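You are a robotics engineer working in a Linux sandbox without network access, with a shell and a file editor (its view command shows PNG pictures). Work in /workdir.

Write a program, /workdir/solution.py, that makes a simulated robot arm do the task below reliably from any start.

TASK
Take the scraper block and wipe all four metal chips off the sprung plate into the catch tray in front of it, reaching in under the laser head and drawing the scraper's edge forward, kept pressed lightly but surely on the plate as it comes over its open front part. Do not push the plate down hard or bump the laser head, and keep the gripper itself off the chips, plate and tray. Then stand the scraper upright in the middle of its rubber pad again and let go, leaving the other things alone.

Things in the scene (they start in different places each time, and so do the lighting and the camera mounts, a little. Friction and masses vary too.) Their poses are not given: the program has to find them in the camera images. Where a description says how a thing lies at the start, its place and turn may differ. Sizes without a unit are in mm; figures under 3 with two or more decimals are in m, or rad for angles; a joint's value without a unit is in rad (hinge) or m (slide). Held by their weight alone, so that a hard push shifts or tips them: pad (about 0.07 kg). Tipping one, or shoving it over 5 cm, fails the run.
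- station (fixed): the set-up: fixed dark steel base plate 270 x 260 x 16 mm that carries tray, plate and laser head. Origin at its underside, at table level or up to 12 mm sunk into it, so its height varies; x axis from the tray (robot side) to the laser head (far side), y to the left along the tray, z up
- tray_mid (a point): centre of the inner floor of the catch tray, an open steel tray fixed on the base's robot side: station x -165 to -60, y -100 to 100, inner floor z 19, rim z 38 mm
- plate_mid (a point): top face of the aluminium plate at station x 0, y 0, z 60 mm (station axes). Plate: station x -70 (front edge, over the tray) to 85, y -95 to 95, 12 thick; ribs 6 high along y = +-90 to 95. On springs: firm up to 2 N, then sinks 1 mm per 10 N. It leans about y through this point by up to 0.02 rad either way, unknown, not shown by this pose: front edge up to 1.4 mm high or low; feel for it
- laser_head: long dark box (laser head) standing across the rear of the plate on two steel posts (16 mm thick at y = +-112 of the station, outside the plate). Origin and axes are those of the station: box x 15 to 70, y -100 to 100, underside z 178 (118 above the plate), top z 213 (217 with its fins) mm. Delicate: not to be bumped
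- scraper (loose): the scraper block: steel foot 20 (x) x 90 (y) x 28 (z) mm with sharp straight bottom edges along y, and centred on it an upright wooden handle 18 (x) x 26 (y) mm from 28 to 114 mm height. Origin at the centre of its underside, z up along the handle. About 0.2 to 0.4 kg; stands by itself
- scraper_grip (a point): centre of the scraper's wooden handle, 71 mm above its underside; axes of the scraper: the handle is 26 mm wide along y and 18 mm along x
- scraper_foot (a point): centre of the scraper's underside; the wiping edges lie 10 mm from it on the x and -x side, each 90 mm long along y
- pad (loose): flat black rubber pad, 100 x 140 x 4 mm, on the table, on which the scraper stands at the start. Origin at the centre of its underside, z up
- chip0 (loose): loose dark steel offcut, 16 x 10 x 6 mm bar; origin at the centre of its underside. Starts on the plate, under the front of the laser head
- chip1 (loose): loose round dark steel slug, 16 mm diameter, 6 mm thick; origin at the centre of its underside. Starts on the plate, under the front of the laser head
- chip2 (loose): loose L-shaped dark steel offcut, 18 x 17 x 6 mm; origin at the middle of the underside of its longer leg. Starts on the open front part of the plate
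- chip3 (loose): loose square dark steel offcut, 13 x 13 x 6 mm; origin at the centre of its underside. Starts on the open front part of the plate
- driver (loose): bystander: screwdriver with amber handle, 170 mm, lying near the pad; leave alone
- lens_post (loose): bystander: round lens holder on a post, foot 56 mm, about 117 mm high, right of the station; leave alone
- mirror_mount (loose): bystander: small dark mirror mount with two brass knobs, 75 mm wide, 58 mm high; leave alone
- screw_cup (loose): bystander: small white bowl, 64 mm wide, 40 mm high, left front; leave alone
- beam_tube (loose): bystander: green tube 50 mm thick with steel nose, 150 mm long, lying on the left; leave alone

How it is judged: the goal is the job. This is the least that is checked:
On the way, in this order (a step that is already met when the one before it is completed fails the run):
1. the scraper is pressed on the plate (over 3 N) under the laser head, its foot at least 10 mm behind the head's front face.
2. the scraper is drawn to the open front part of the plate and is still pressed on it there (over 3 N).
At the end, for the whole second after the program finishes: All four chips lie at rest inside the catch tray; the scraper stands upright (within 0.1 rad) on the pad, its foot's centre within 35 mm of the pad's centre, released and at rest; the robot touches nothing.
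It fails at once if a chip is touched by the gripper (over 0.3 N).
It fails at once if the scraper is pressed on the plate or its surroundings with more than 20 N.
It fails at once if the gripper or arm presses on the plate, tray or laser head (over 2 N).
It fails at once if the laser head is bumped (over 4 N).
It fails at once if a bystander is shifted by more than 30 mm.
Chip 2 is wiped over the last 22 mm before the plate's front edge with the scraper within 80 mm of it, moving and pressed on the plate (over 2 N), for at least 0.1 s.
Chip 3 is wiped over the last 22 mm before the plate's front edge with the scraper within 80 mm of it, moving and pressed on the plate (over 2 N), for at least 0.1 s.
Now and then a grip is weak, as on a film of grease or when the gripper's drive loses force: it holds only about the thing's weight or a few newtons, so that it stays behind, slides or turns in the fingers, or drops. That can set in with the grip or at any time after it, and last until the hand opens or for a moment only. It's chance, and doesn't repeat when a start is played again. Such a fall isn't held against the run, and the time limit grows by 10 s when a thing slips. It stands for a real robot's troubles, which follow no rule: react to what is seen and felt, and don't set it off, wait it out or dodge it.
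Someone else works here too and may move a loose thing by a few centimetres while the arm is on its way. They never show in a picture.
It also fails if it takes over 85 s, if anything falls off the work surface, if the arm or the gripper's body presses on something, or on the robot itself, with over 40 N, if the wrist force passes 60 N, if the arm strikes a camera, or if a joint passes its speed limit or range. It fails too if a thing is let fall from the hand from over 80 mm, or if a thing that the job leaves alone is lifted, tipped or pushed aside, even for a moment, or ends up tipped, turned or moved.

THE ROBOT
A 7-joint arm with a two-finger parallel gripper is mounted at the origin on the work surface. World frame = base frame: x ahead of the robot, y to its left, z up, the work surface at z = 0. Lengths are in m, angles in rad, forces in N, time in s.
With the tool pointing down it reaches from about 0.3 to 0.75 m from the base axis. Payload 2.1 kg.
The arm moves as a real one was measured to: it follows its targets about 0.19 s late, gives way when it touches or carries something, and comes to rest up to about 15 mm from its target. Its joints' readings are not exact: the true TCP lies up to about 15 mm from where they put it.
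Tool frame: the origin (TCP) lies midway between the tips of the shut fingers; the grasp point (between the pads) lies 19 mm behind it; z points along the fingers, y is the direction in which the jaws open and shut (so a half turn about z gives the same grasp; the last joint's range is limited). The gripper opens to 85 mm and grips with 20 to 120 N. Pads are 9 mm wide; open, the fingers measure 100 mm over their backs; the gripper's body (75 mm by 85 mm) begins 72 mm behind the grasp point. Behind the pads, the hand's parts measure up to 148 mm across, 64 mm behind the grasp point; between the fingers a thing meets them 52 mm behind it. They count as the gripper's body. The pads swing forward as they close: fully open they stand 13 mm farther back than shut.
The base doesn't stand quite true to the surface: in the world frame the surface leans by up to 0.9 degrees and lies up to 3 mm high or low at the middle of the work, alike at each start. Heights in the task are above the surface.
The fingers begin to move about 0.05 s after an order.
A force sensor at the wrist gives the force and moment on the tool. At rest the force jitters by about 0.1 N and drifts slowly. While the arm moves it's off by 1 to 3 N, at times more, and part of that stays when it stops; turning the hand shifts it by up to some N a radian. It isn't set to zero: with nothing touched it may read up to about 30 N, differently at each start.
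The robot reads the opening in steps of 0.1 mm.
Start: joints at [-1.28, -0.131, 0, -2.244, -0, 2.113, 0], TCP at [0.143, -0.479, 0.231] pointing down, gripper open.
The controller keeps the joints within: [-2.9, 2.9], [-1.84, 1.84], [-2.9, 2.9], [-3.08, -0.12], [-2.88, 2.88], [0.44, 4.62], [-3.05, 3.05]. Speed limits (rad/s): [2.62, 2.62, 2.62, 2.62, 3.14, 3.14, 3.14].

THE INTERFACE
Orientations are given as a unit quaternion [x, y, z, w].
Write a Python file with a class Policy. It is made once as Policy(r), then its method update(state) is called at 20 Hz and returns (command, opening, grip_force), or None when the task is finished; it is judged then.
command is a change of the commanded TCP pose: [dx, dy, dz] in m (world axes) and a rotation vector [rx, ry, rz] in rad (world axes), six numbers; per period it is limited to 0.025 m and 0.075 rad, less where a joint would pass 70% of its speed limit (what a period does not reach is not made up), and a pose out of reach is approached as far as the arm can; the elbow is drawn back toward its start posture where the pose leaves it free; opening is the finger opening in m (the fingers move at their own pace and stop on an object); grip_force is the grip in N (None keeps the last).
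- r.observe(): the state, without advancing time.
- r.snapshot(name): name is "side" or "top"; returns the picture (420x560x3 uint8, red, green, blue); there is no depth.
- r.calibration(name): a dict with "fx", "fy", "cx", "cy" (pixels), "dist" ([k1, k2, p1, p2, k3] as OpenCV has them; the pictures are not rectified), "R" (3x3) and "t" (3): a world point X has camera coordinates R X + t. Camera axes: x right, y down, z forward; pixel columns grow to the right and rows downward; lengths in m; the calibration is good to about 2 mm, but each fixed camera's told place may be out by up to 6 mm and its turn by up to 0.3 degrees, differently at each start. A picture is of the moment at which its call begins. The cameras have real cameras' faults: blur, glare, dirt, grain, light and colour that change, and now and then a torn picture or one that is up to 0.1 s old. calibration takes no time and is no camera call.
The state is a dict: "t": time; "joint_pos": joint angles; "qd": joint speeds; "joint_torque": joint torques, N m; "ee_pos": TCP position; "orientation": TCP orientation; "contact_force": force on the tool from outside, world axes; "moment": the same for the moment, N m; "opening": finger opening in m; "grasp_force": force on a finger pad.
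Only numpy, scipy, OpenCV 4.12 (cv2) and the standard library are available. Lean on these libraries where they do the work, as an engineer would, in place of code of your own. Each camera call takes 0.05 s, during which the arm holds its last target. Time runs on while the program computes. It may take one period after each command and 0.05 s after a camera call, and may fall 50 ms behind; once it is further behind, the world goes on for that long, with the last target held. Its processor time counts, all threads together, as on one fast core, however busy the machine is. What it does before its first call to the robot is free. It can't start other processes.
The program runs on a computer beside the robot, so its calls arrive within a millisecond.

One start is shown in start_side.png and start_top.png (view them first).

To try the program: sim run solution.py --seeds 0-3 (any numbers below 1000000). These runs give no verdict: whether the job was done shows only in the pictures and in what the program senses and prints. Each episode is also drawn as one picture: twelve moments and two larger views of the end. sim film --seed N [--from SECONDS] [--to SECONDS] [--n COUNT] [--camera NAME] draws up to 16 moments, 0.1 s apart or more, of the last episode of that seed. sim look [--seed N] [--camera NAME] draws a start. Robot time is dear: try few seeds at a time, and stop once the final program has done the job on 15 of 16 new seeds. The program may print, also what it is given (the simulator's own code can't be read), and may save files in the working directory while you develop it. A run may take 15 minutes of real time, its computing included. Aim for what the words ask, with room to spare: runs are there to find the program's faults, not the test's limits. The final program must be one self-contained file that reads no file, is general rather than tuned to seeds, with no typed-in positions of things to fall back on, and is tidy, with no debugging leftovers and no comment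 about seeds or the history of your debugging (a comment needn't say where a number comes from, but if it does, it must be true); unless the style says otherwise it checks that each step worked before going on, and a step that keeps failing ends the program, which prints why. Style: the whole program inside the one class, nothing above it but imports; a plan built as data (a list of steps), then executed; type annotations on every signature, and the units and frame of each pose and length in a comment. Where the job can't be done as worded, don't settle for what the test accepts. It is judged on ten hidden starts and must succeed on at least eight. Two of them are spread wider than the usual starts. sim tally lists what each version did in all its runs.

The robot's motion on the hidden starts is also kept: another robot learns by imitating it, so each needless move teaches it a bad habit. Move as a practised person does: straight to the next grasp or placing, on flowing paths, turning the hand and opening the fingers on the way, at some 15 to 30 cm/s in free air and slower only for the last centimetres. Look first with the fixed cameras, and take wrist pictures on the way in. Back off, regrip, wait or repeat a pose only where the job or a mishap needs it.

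View /workdir/start_side.png

View /workdir/start_top.png

```bash
cd /workdir; ls -la; sim --help; sim run --help; sim look --help; sim film --help; nproc; python3 -c "import cv2,scipy,numpy;print(cv2.__version__,scipy.__version__,numpy.__version__)"; pip list 2>/dev/null
```

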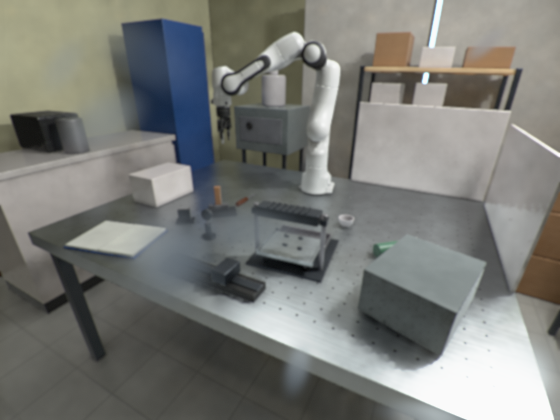

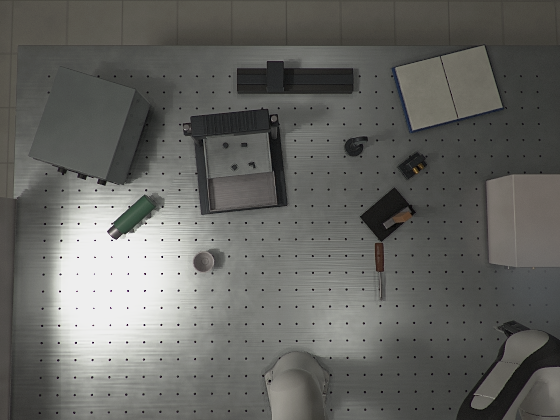

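```text
total 536
drwxr-xr-x  3 agent agent   4096 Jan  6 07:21 .
drwxr-xr-x 23 root  root    4096 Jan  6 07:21 ..
drwxr-xr-x  2 agent agent   4096 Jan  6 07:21 pics
-rw-r--r--  1 agent agent 246094 Jan  1  1970 start_side.png
-rw-r--r--  1 agent agent 284437 Jan  1  1970 start_top.png
usage: sim [-h] {run,look,film,tally} ...

positional arguments:
  {run,look,film,tally}

options:
  -h, --help            show this help message and exit
usage: sim run [-h] [--seeds SEEDS] [--film] program

positional arguments:
  program

options:
  -h, --help     show this help message and exit
  --seeds SEEDS
  --film
usage: sim look [-h] [--seed SEED] [--camera CAMERA]

options:
  -h, --help       show this help message and exit
  --seed SEED
  --camera CAMERA
usage: sim film [-h] [--seed SEED] [--from START] [--to STOP] [--n N]
                [--camera CAMERA]

options:
  -h, --help       show this help message and exit
  --seed SEED
  --from START
  --to STOP
  --n N
  --camera CAMERA
4
4.12.0 1.16.1 2.3.5
```

```bash
cd /workdir; for s in 0 1 2; do sim look --seed $s; done; sim look --seed 0 --camera top; ls pics; sim tally
python3 -c "
import cv2
a=cv2.imread('start_top.png');b=cv2.imread('start_side.png')
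cv2.imwrite('/tmp/a.png',cv2.resize(a[90:270,170:440],None,fx=5,fy=5,interpolation=cv2.INTER_CUBIC))
cv2.imwrite('/tmp/b.png',cv2.resize(b[170:300,165:365],None,fx=6,fy=6,interpolation=cv2.INTER_CUBIC))"
```

View /tmp/a.png

View /tmp/b.png

```text
picture: /workdir/pics/look_1.png
picture: /workdir/pics/look_2.png
picture: /workdir/pics/look_3.png
picture: /workdir/pics/look_4.png
look_1.png
look_2.png
look_3.png
look_4.png
no runs yet
```

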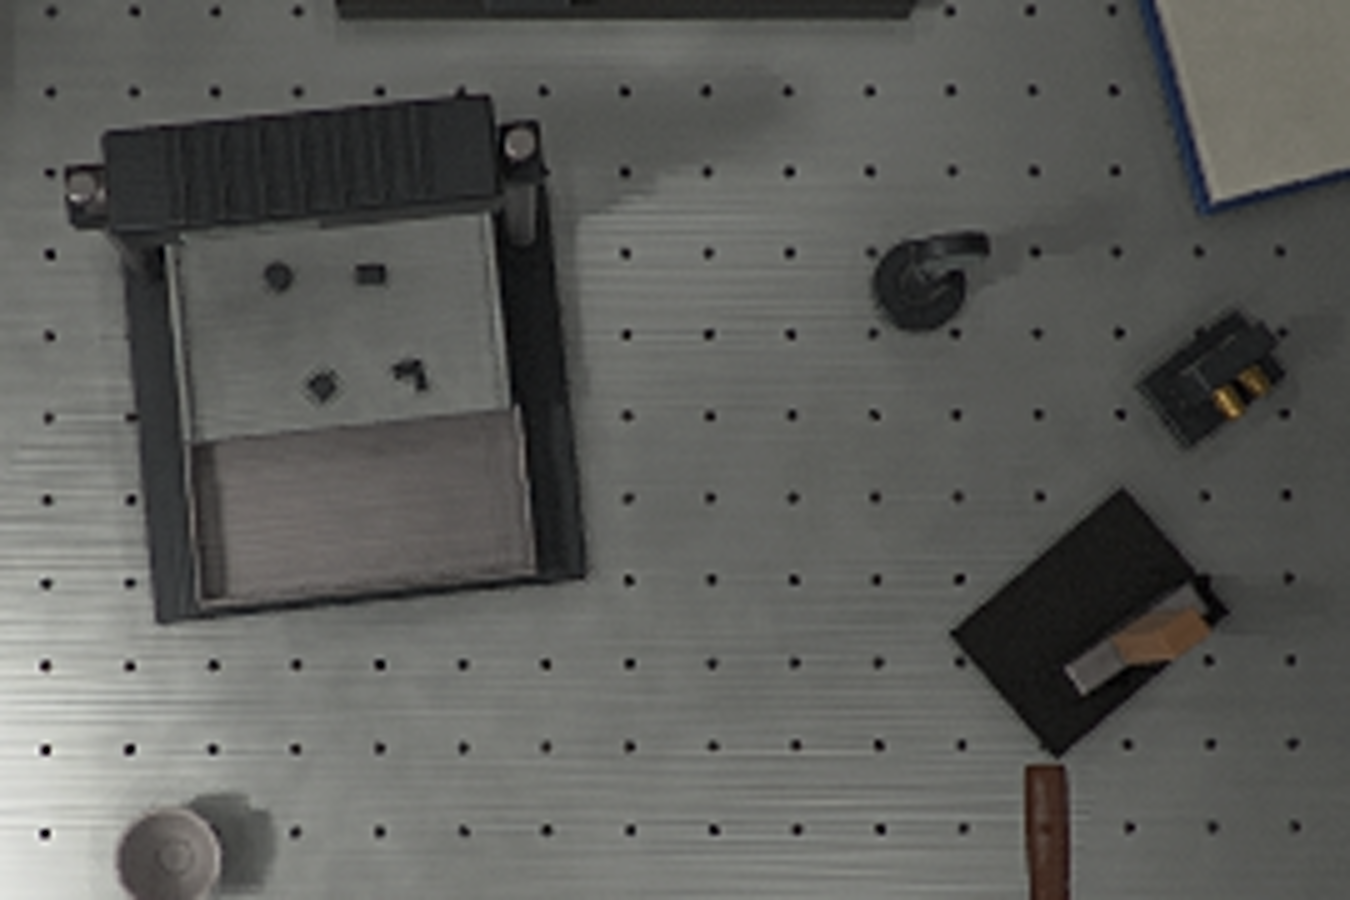

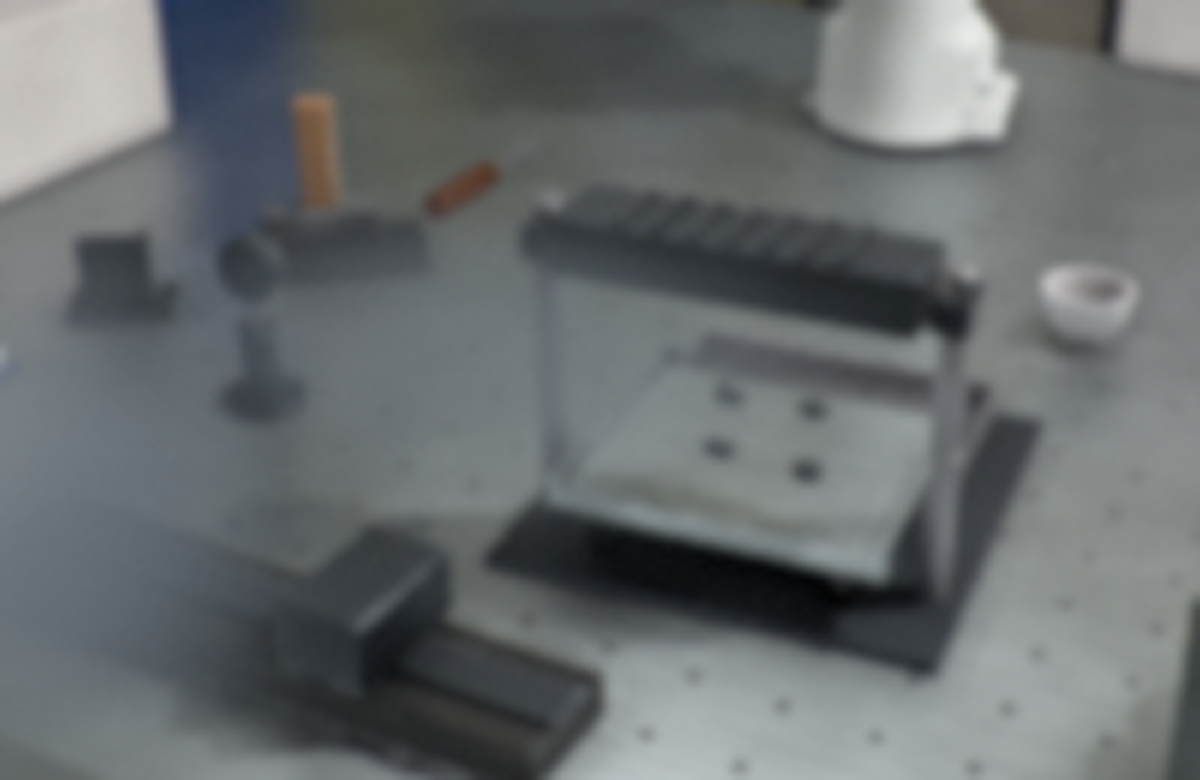

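```bash
cd /workdir; mkdir -p data dev; cat > dev/grab.py <<'E'
import numpy as np, pickle, time, os
class Policy:
    def __init__(s, r):
        s.r=r
        d={'cal':{n:r.calibration(n) for n in('top','side')},'st':r.observe()}
        d['top']=[r.snapshot('top') for _ in range(3)]
        d['side']=[r.snapshot('side') for _ in range(3)]
        k=int(time.time()*1000)
        pickle.dump(d,open(f'/workdir/data/g_{k}.pkl','wb'))
        print(k,d['cal'],d['st'])
    def update(s,st): return None
E
time sim run dev/grab.py --seeds 0-1; ls data pics
```

View /workdir/pics/look_2.png

```text
seed 0: ran (1.6 s)
  peaks (forces smoothed over 0.04 s; joint_speed as a share of its limit): {'wrist_N': 0.09, 'joint_speed': 0.0}
  printed:
    1799220104733 {'top': {'fx': 403.7191666666667, 'fy': 403.7191666666667, 'cx': 279.5, 'cy': 209.5, 'dist': array([-0.,  0.,  0.,  0.,  0.]), 'R': array([[-0.00739992, -0.99996264,  0.00446719],
           [-0.99590382,  0.00696715, -0.09015008],
           [ 0.09011559, -0.005116  , -0.99591817]]), 't': array([0.05796772, 0.5092041 , 1.16551742])}, 'side': {'fx': 293.0, 'fy': 293.0, 'cx': 283.0, 'cy': 217.5, 'dist': array([-0.0303,  0.    ,  0.    ,  0.    ,  0.    ]), 'R': array([[-0.43692993,  0.8994456 ,  0.00947857],
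           [ 0.37329441,  0.19090503, -0.90785822],
           [-0.81837859, -0.39313214, -0.41917014]]), 't': array([ 0.17246256, -0.13388119,  1.60488984])}} {'t': 0.0, 'joint_pos': array([-1.28001530e+00, -1.32054260e-01,  3.78005347e-04, -2.24306909e+00,
            5.80272441e-08,  2.11275237e+00,  2.89750349e-05]), 'qd': array([-0.00359923, -0.00162737, -0.00300358, -0.0002637 ,  0.00162294,
            0.00561601,  0.0003656 ]), 'joint_torque': array([-3.86127720e-01, -2.62750487e+01, -5.71284224e-01,  2.28704787e+01,
            6.76996350e-01,  2.28370185e+00, -8.25273010e-04]), 'ee_pos': array([ 0.1436515 , -0.47938006,  0.23209045]), 'orientation': array([ 8.02194118e-01, -5.97062678e-01,  6.82088741e-04,  5.38629987e-04]), 'contact_force': array([  3.59850941,   6.83520079, -11.44378532]), 'moment': array([ 0.22192905, -0.01043373,  0.06188967]), 'grasp_force': 0.0, 'opening': 0.085422}
seed 1: ran (1.6 s)
  peaks (forces smoothed over 0.04 s; joint_speed as a share of its limit): {'wrist_N': 0.09, 'joint_speed': 0.0}
  printed:
    1799220104802 {'top': {'fx': 403.7191666666667, 'fy': 403.7191666666667, 'cx': 279.5, 'cy': 209.5, 'dist': array([-0.,  0.,  0.,  0.,  0.]), 'R': array([[-2.01112440e-02, -9.99797710e-01, -2.78015886e-04],
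           [-9.94794261e-01,  2.00383814e-02, -9.99141712e-02],
           [ 9.98995306e-02, -1.73282967e-03, -9.94996021e-01]]), 't': array([0.07906858, 0.50389445, 1.18273348])}, 'side': {'fx': 293.0, 'fy': 293.0, 'cx': 283.0, 'cy': 217.5, 'dist': array([-0.0303,  0.    ,  0.    ,  0.    ,  0.    ]), 'R': array([[-0.41753677,  0.90813611, -0.03085206],
           [ 0.40205575,  0.15419262, -0.90253854],
           [-0.81487068, -0.38924728, -0.42950243]]), 't': array([ 0.1494977 , -0.14876079,  1.6148156 ])}} {'t': 0.0, 'joint_pos': array([-1.27999672e+00, -1.32037238e-01,  3.52103105e-04, -2.24308758e+00,
            5.30478151e-06,  2.11280149e+00, -7.73662573e-06]), 'qd': array([-0.00307776, -0.00030303,  0.00379994,  0.00282125,  0.00207057,
            0.00290921,  0.00138724]), 'joint_torque': array([-3.85455344e-01, -2.62700455e+01, -5.68879046e-01,  2.28764343e+01,
            6.81453059e-01,  2.28562340e+00, -9.03608301e-04]), 'ee_pos': array([ 0.14365094, -0.47938553,  0.23207777]), 'orientation': array([ 8.02202145e-01, -5.97051884e-01,  6.89902171e-04,  5.39536590e-04]), 'contact_force': array([ 0.9954592 , -6.57404402, -2.95249559]), 'moment': array([ 0.01578475, -0.01304932,  0.01975782]), 'grasp_force': 0.0, 'opening': 0.085422}
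2 run
data:
g_1799220104733.pkl
g_1799220104802.pkl

pics:
look_1.png
look_2.png
look_3.png
look_4.png

real	0m3.593s
user	0m0.017s
sys	0m0.013s
```

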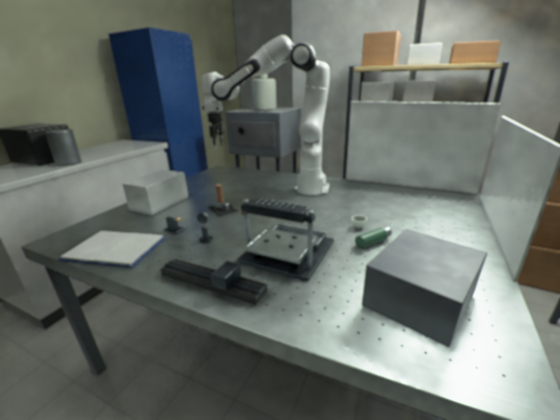

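```bash
cd /workdir; cat > dev/lab.py <<'E'
import glob,os,re,sys
# name the pickles by seed from the run log
log=open(sys.argv[1]).read()
for m in re.finditer(r'seed (\d+):.*?\n\s+(\d{13}) ',log,re.S):
    os.rename(f'data/g_{m[2]}.pkl',f'data/s{m[1]}.pkl')
E
mv data/g_1799220104733.pkl data/s0.pkl; mv data/g_1799220104802.pkl data/s1.pkl
sim run dev/grab.py --seeds 2-23 > /tmp/log; python3 dev/lab.py /tmp/log; ls data
python3 -c "
import cv2,pickle,numpy as np
D=[pickle.load(open(f'data/s{i}.pkl','rb')) for i in range(24)]
for k in range(2):
  T=[cv2.resize(d['top'][0][70:310,140:480,::-1],None,fx=1.5,fy=1.5,interpolation=cv2.INTER_CUBIC) for d in D[k*12:k*12+12]]
  cv2.imwrite(f'/tmp/t{k}.png',np.vstack([np.hstack(T[i*3:i*3+3]) for i in range(4)]))
T=[cv2.resize(d['side'][0][160:300,160:380,::-1],None,fx=1.8,fy=1.8,interpolation=cv2.INTER_CUBIC) for d in D]
cv2.imwrite(f'/tmp/s.png',np.vstack([np.hstack(T[i*4:i*4+4]) for i in range(6)]))
for d in D[:4]:
  for n in('top','side'): c=d['cal'][n];print(n,-c['R'].T@c['t'])
"
```

View /tmp/t0.png

View /tmp/t1.png

View /tmp/s.png

```text
s0.pkl
s1.pkl
s10.pkl
s11.pkl
s12.pkl
s13.pkl
s14.pkl
s15.pkl
s16.pkl
s17.pkl
s18.pkl
s19.pkl
s2.pkl
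s20.pkl
s21.pkl
s22.pkl
s23.pkl
s3.pkl
s4.pkl
s5.pkl
s6.pkl
s7.pkl
s8.pkl
s9.pkl
top [0.40251597 0.06038064 1.20640581]
side [1.43873864 0.50137167 0.54954205]
top [0.38470696 0.07100483 1.22718328]
side [1.4380968  0.51573613 0.56391719]
top [0.39605855 0.0879734  1.2326158 ]
side [1.43405559 0.519721   0.58560781]
top [0.40907342 0.07117768 1.23375622]
side [1.41827757 0.5252273  0.54988239]
```

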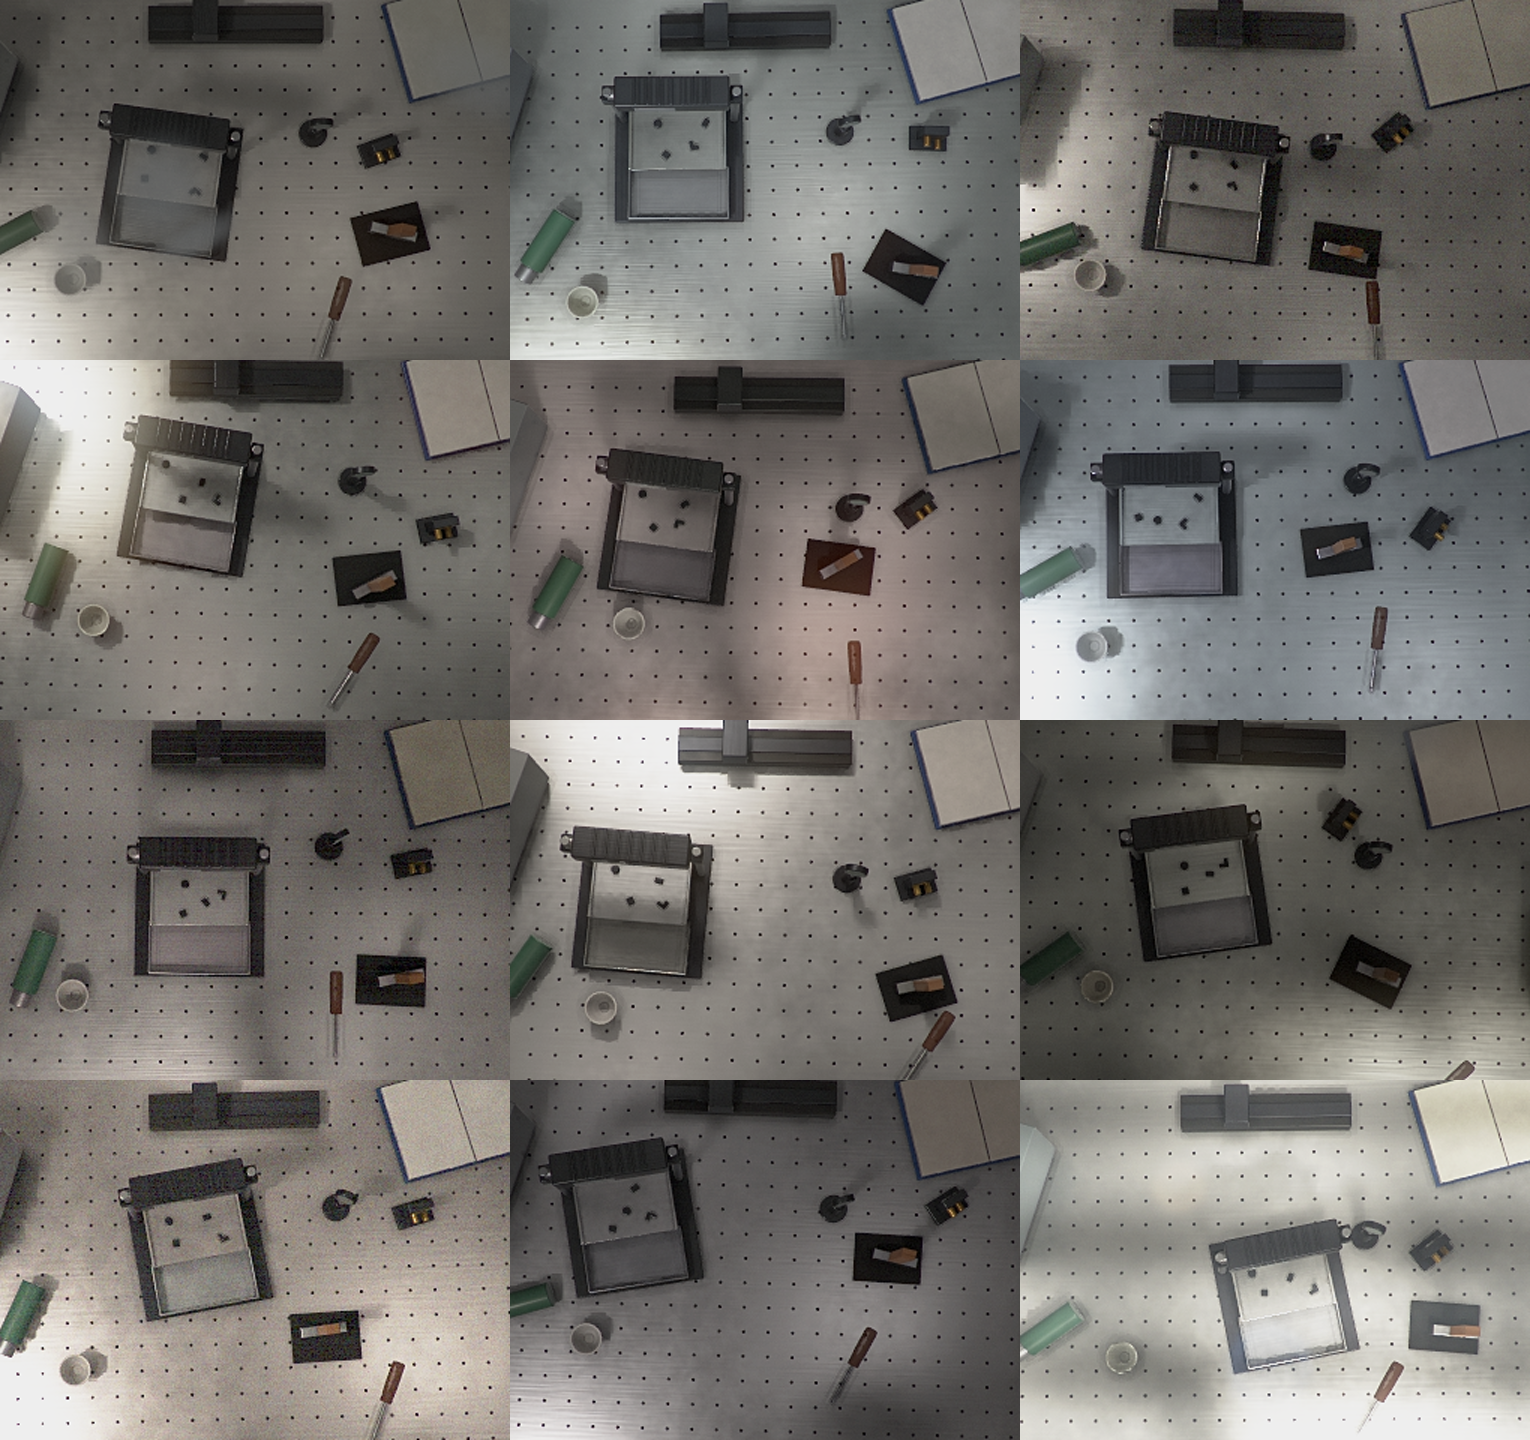

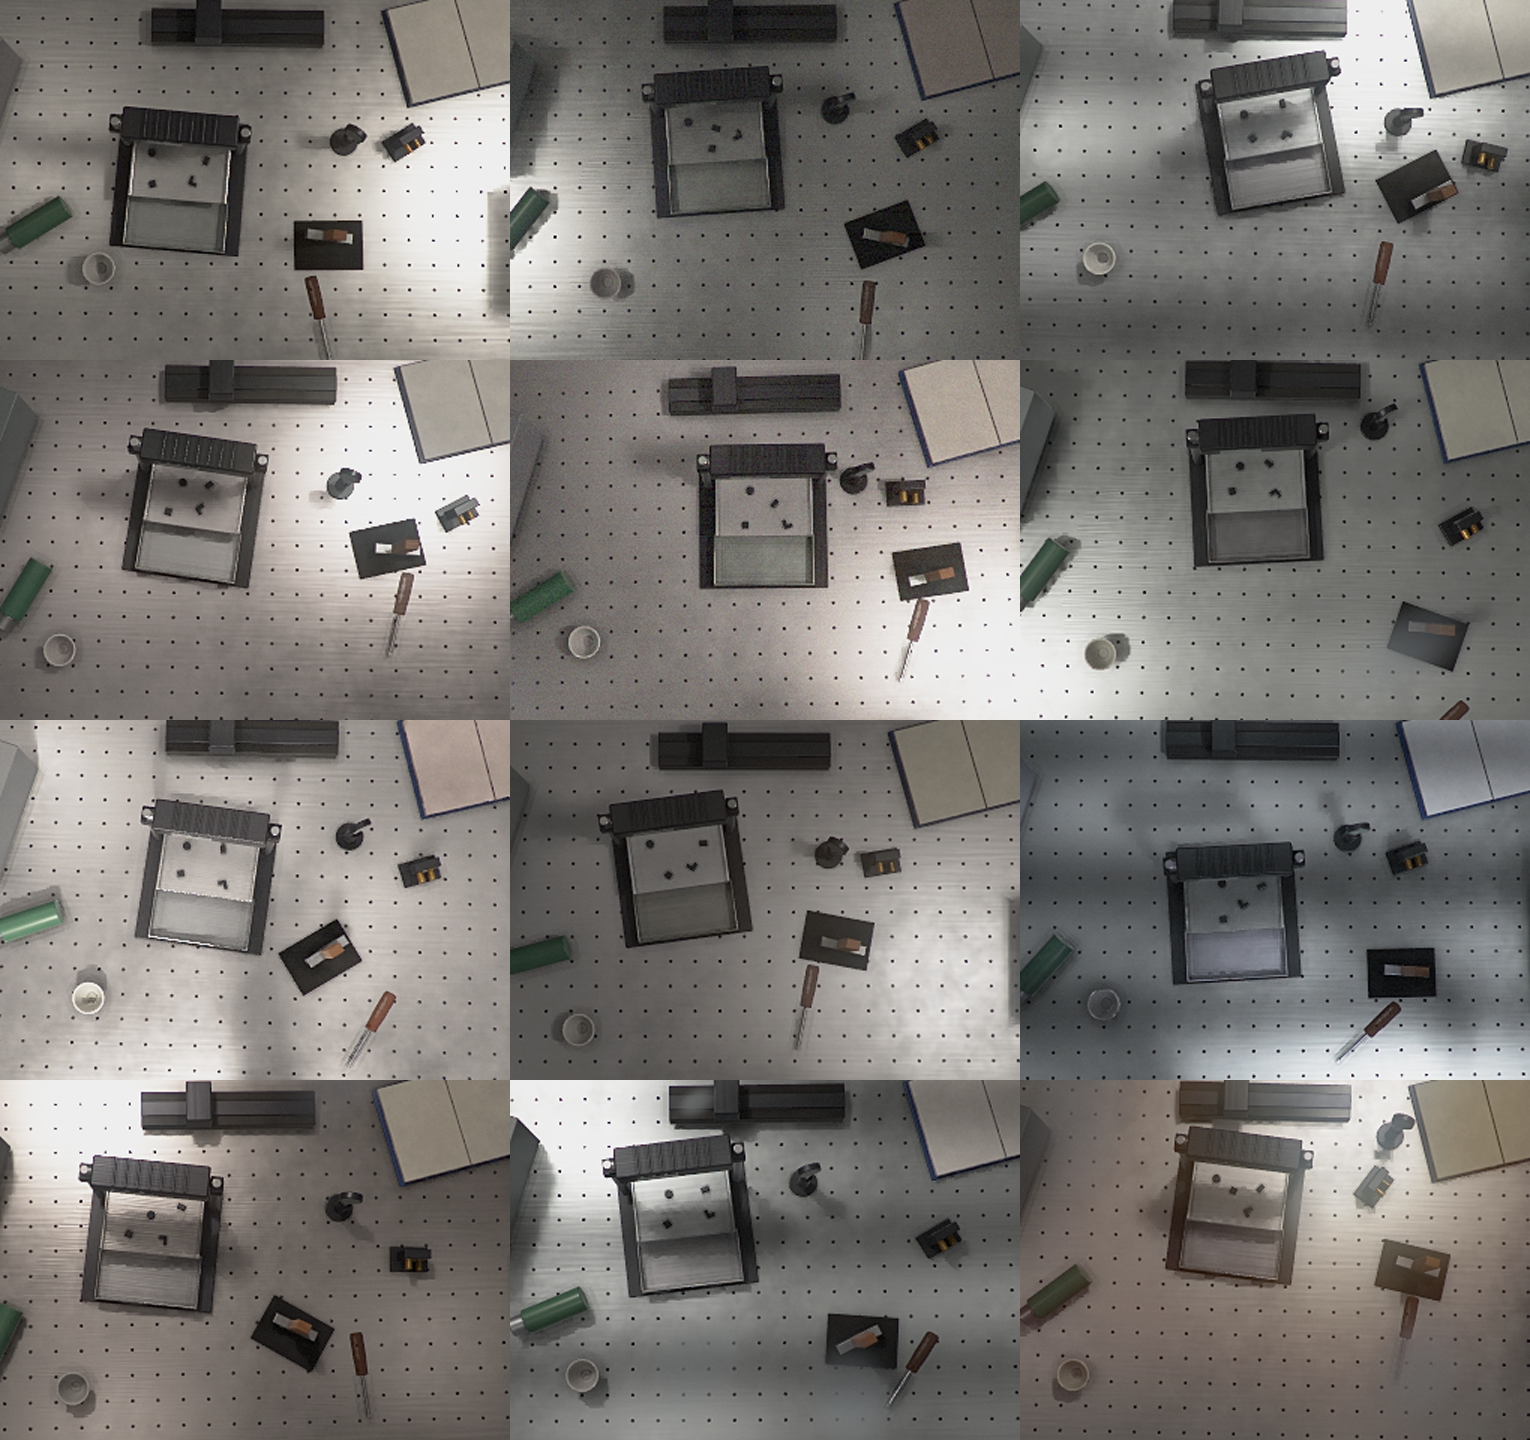

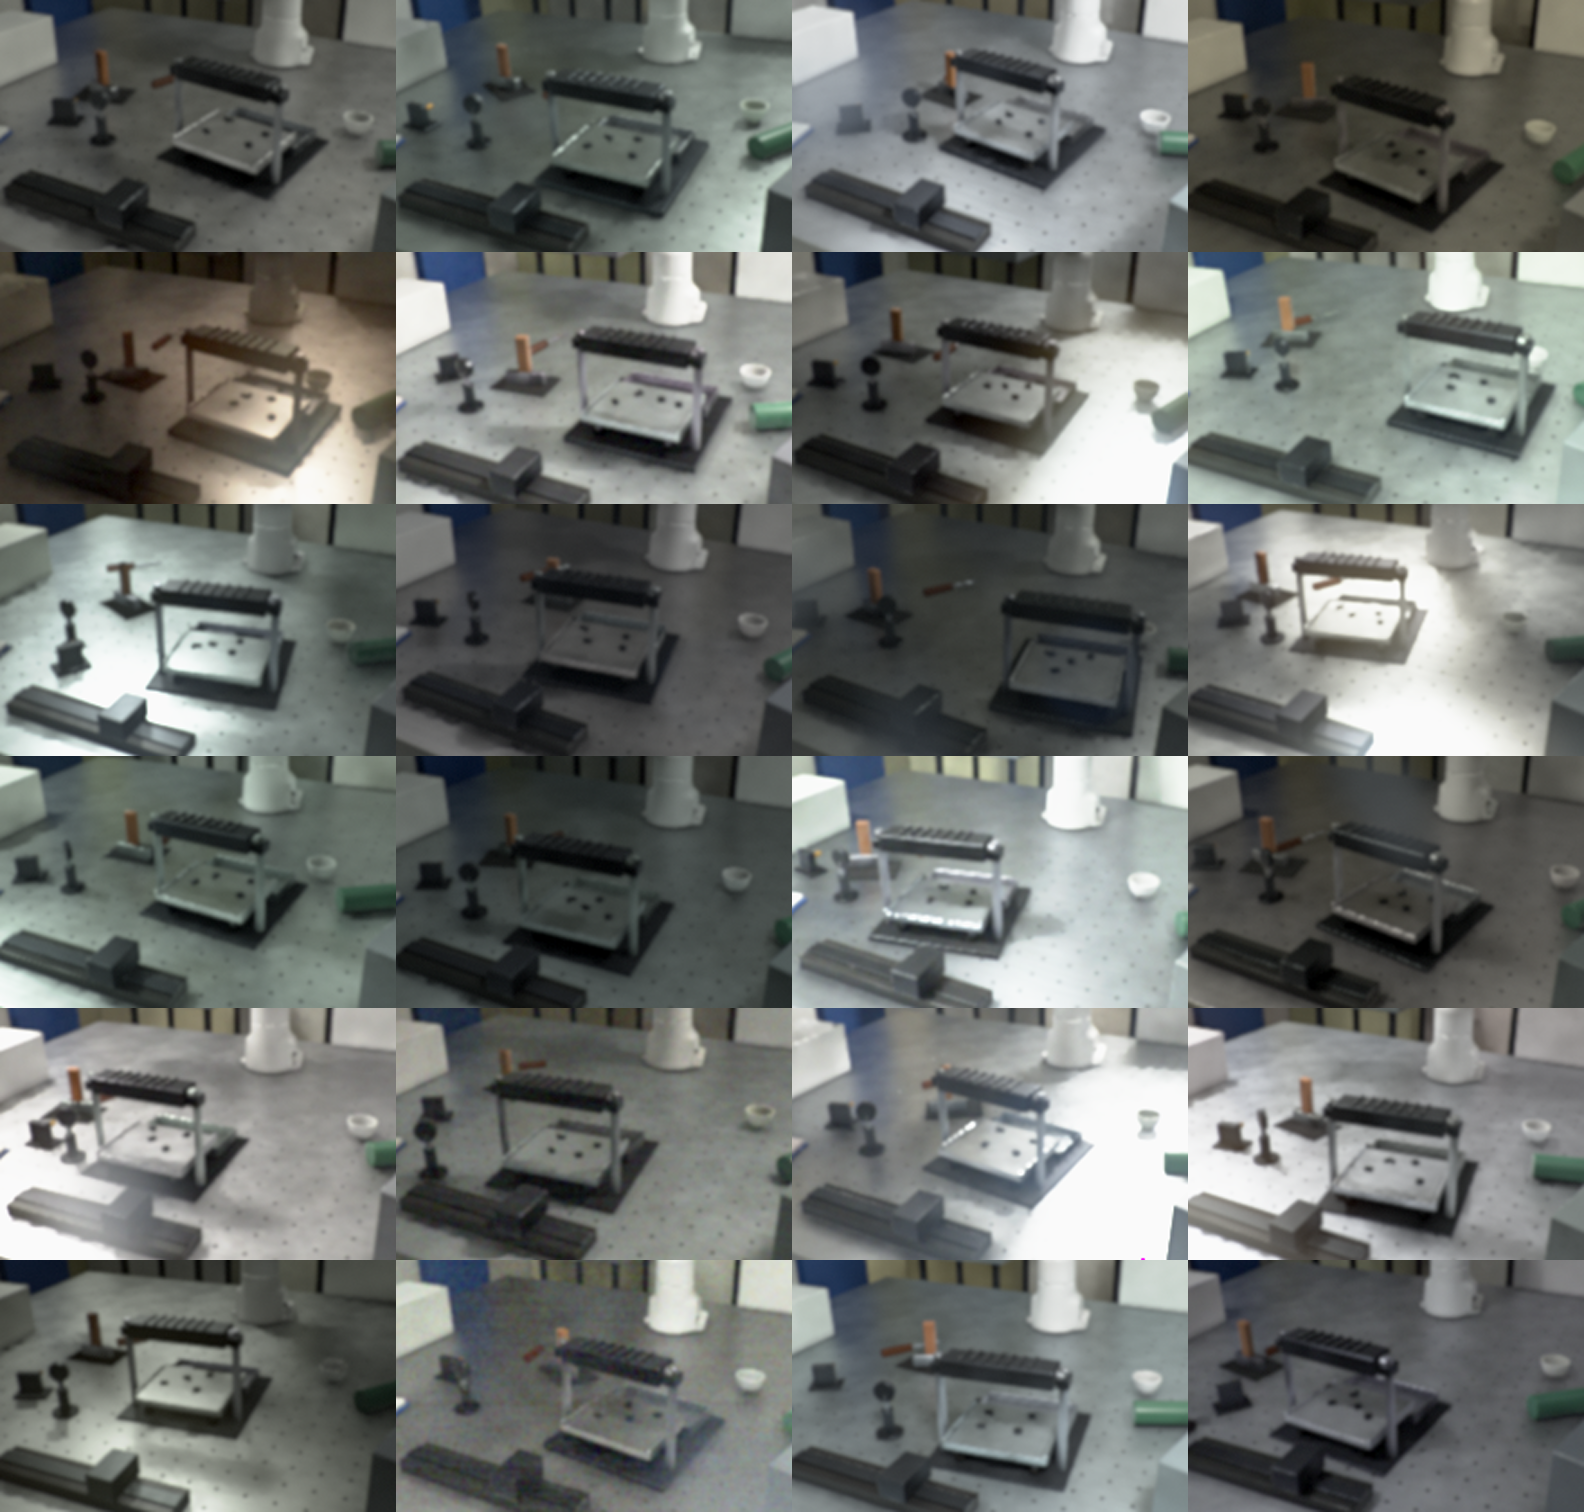

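```bash
cd /workdir; cat > dev/kin.py <<'E'
import numpy as np
from scipy.spatial.transform import Rotation as Ro
DH=[(0,.333,0),(0,0,-np.pi/2),(0,.316,np.pi/2),(.0825,0,np.pi/2),(-.0825,.384,-np.pi/2),(0,0,np.pi/2),(.088,0,np.pi/2)]
def frames(q):
    T=np.eye(4);o=[]
    for (a,d,al),t in zip(DH,q):
        c,s,ca,sa=np.cos(t),np.sin(t),np.cos(al),np.sin(al)
        T=T@np.array([[c,-s,0,a],[s*ca,c*ca,-sa,-d*sa],[s*sa,c*sa,ca,d*ca],[0,0,0,1]]);o.append(T)
    return o
if __name__=='__main__':
    import pickle
    st=pickle.load(open('data/s0.pkl','rb'))['st']
    T=frames(st['joint_pos'])[-1]
    print(T[:3,:3].T@(st['ee_pos']-T[:3,3]), (T[:3,:3].T@Ro.from_quat(st['orientation']).as_matrix()).round(3))
    print(Ro.from_quat(st['orientation']).as_matrix().round(3))
E
python3 dev/kin.py
python3 -c "
import cv2,pickle,numpy as np
D=[pickle.load(open(f'data/s{i}.pkl','rb')) for i in (2,5,7,14)]
T=[cv2.resize(np.mean(d['side'],0).astype('u1')[50:160,185:260,::-1],None,fx=5,fy=5,interpolation=cv2.INTER_CUBIC) for d in D]
cv2.imwrite(f'/tmp/s.png',np.hstack(T))
"; sim look --camera foo; sim film --seed 0 --n 2; ls pics
```

View /tmp/s.png

```text
[ 3.80253300e-18 -7.57437346e-16  2.98426000e-01] [[ 1. -0.  0.]
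 [ 0.  1. -0.]
 [-0.  0.  1.]]
[[ 0.287 -0.958  0.   ]
 [-0.958 -0.287 -0.002]
 [ 0.002  0.    -1.   ]]
picture: /workdir/pics/part_0_0.png
look_1.png
look_2.png
look_3.png
look_4.png
part_0_0.png
refused: cameras: side, top
```

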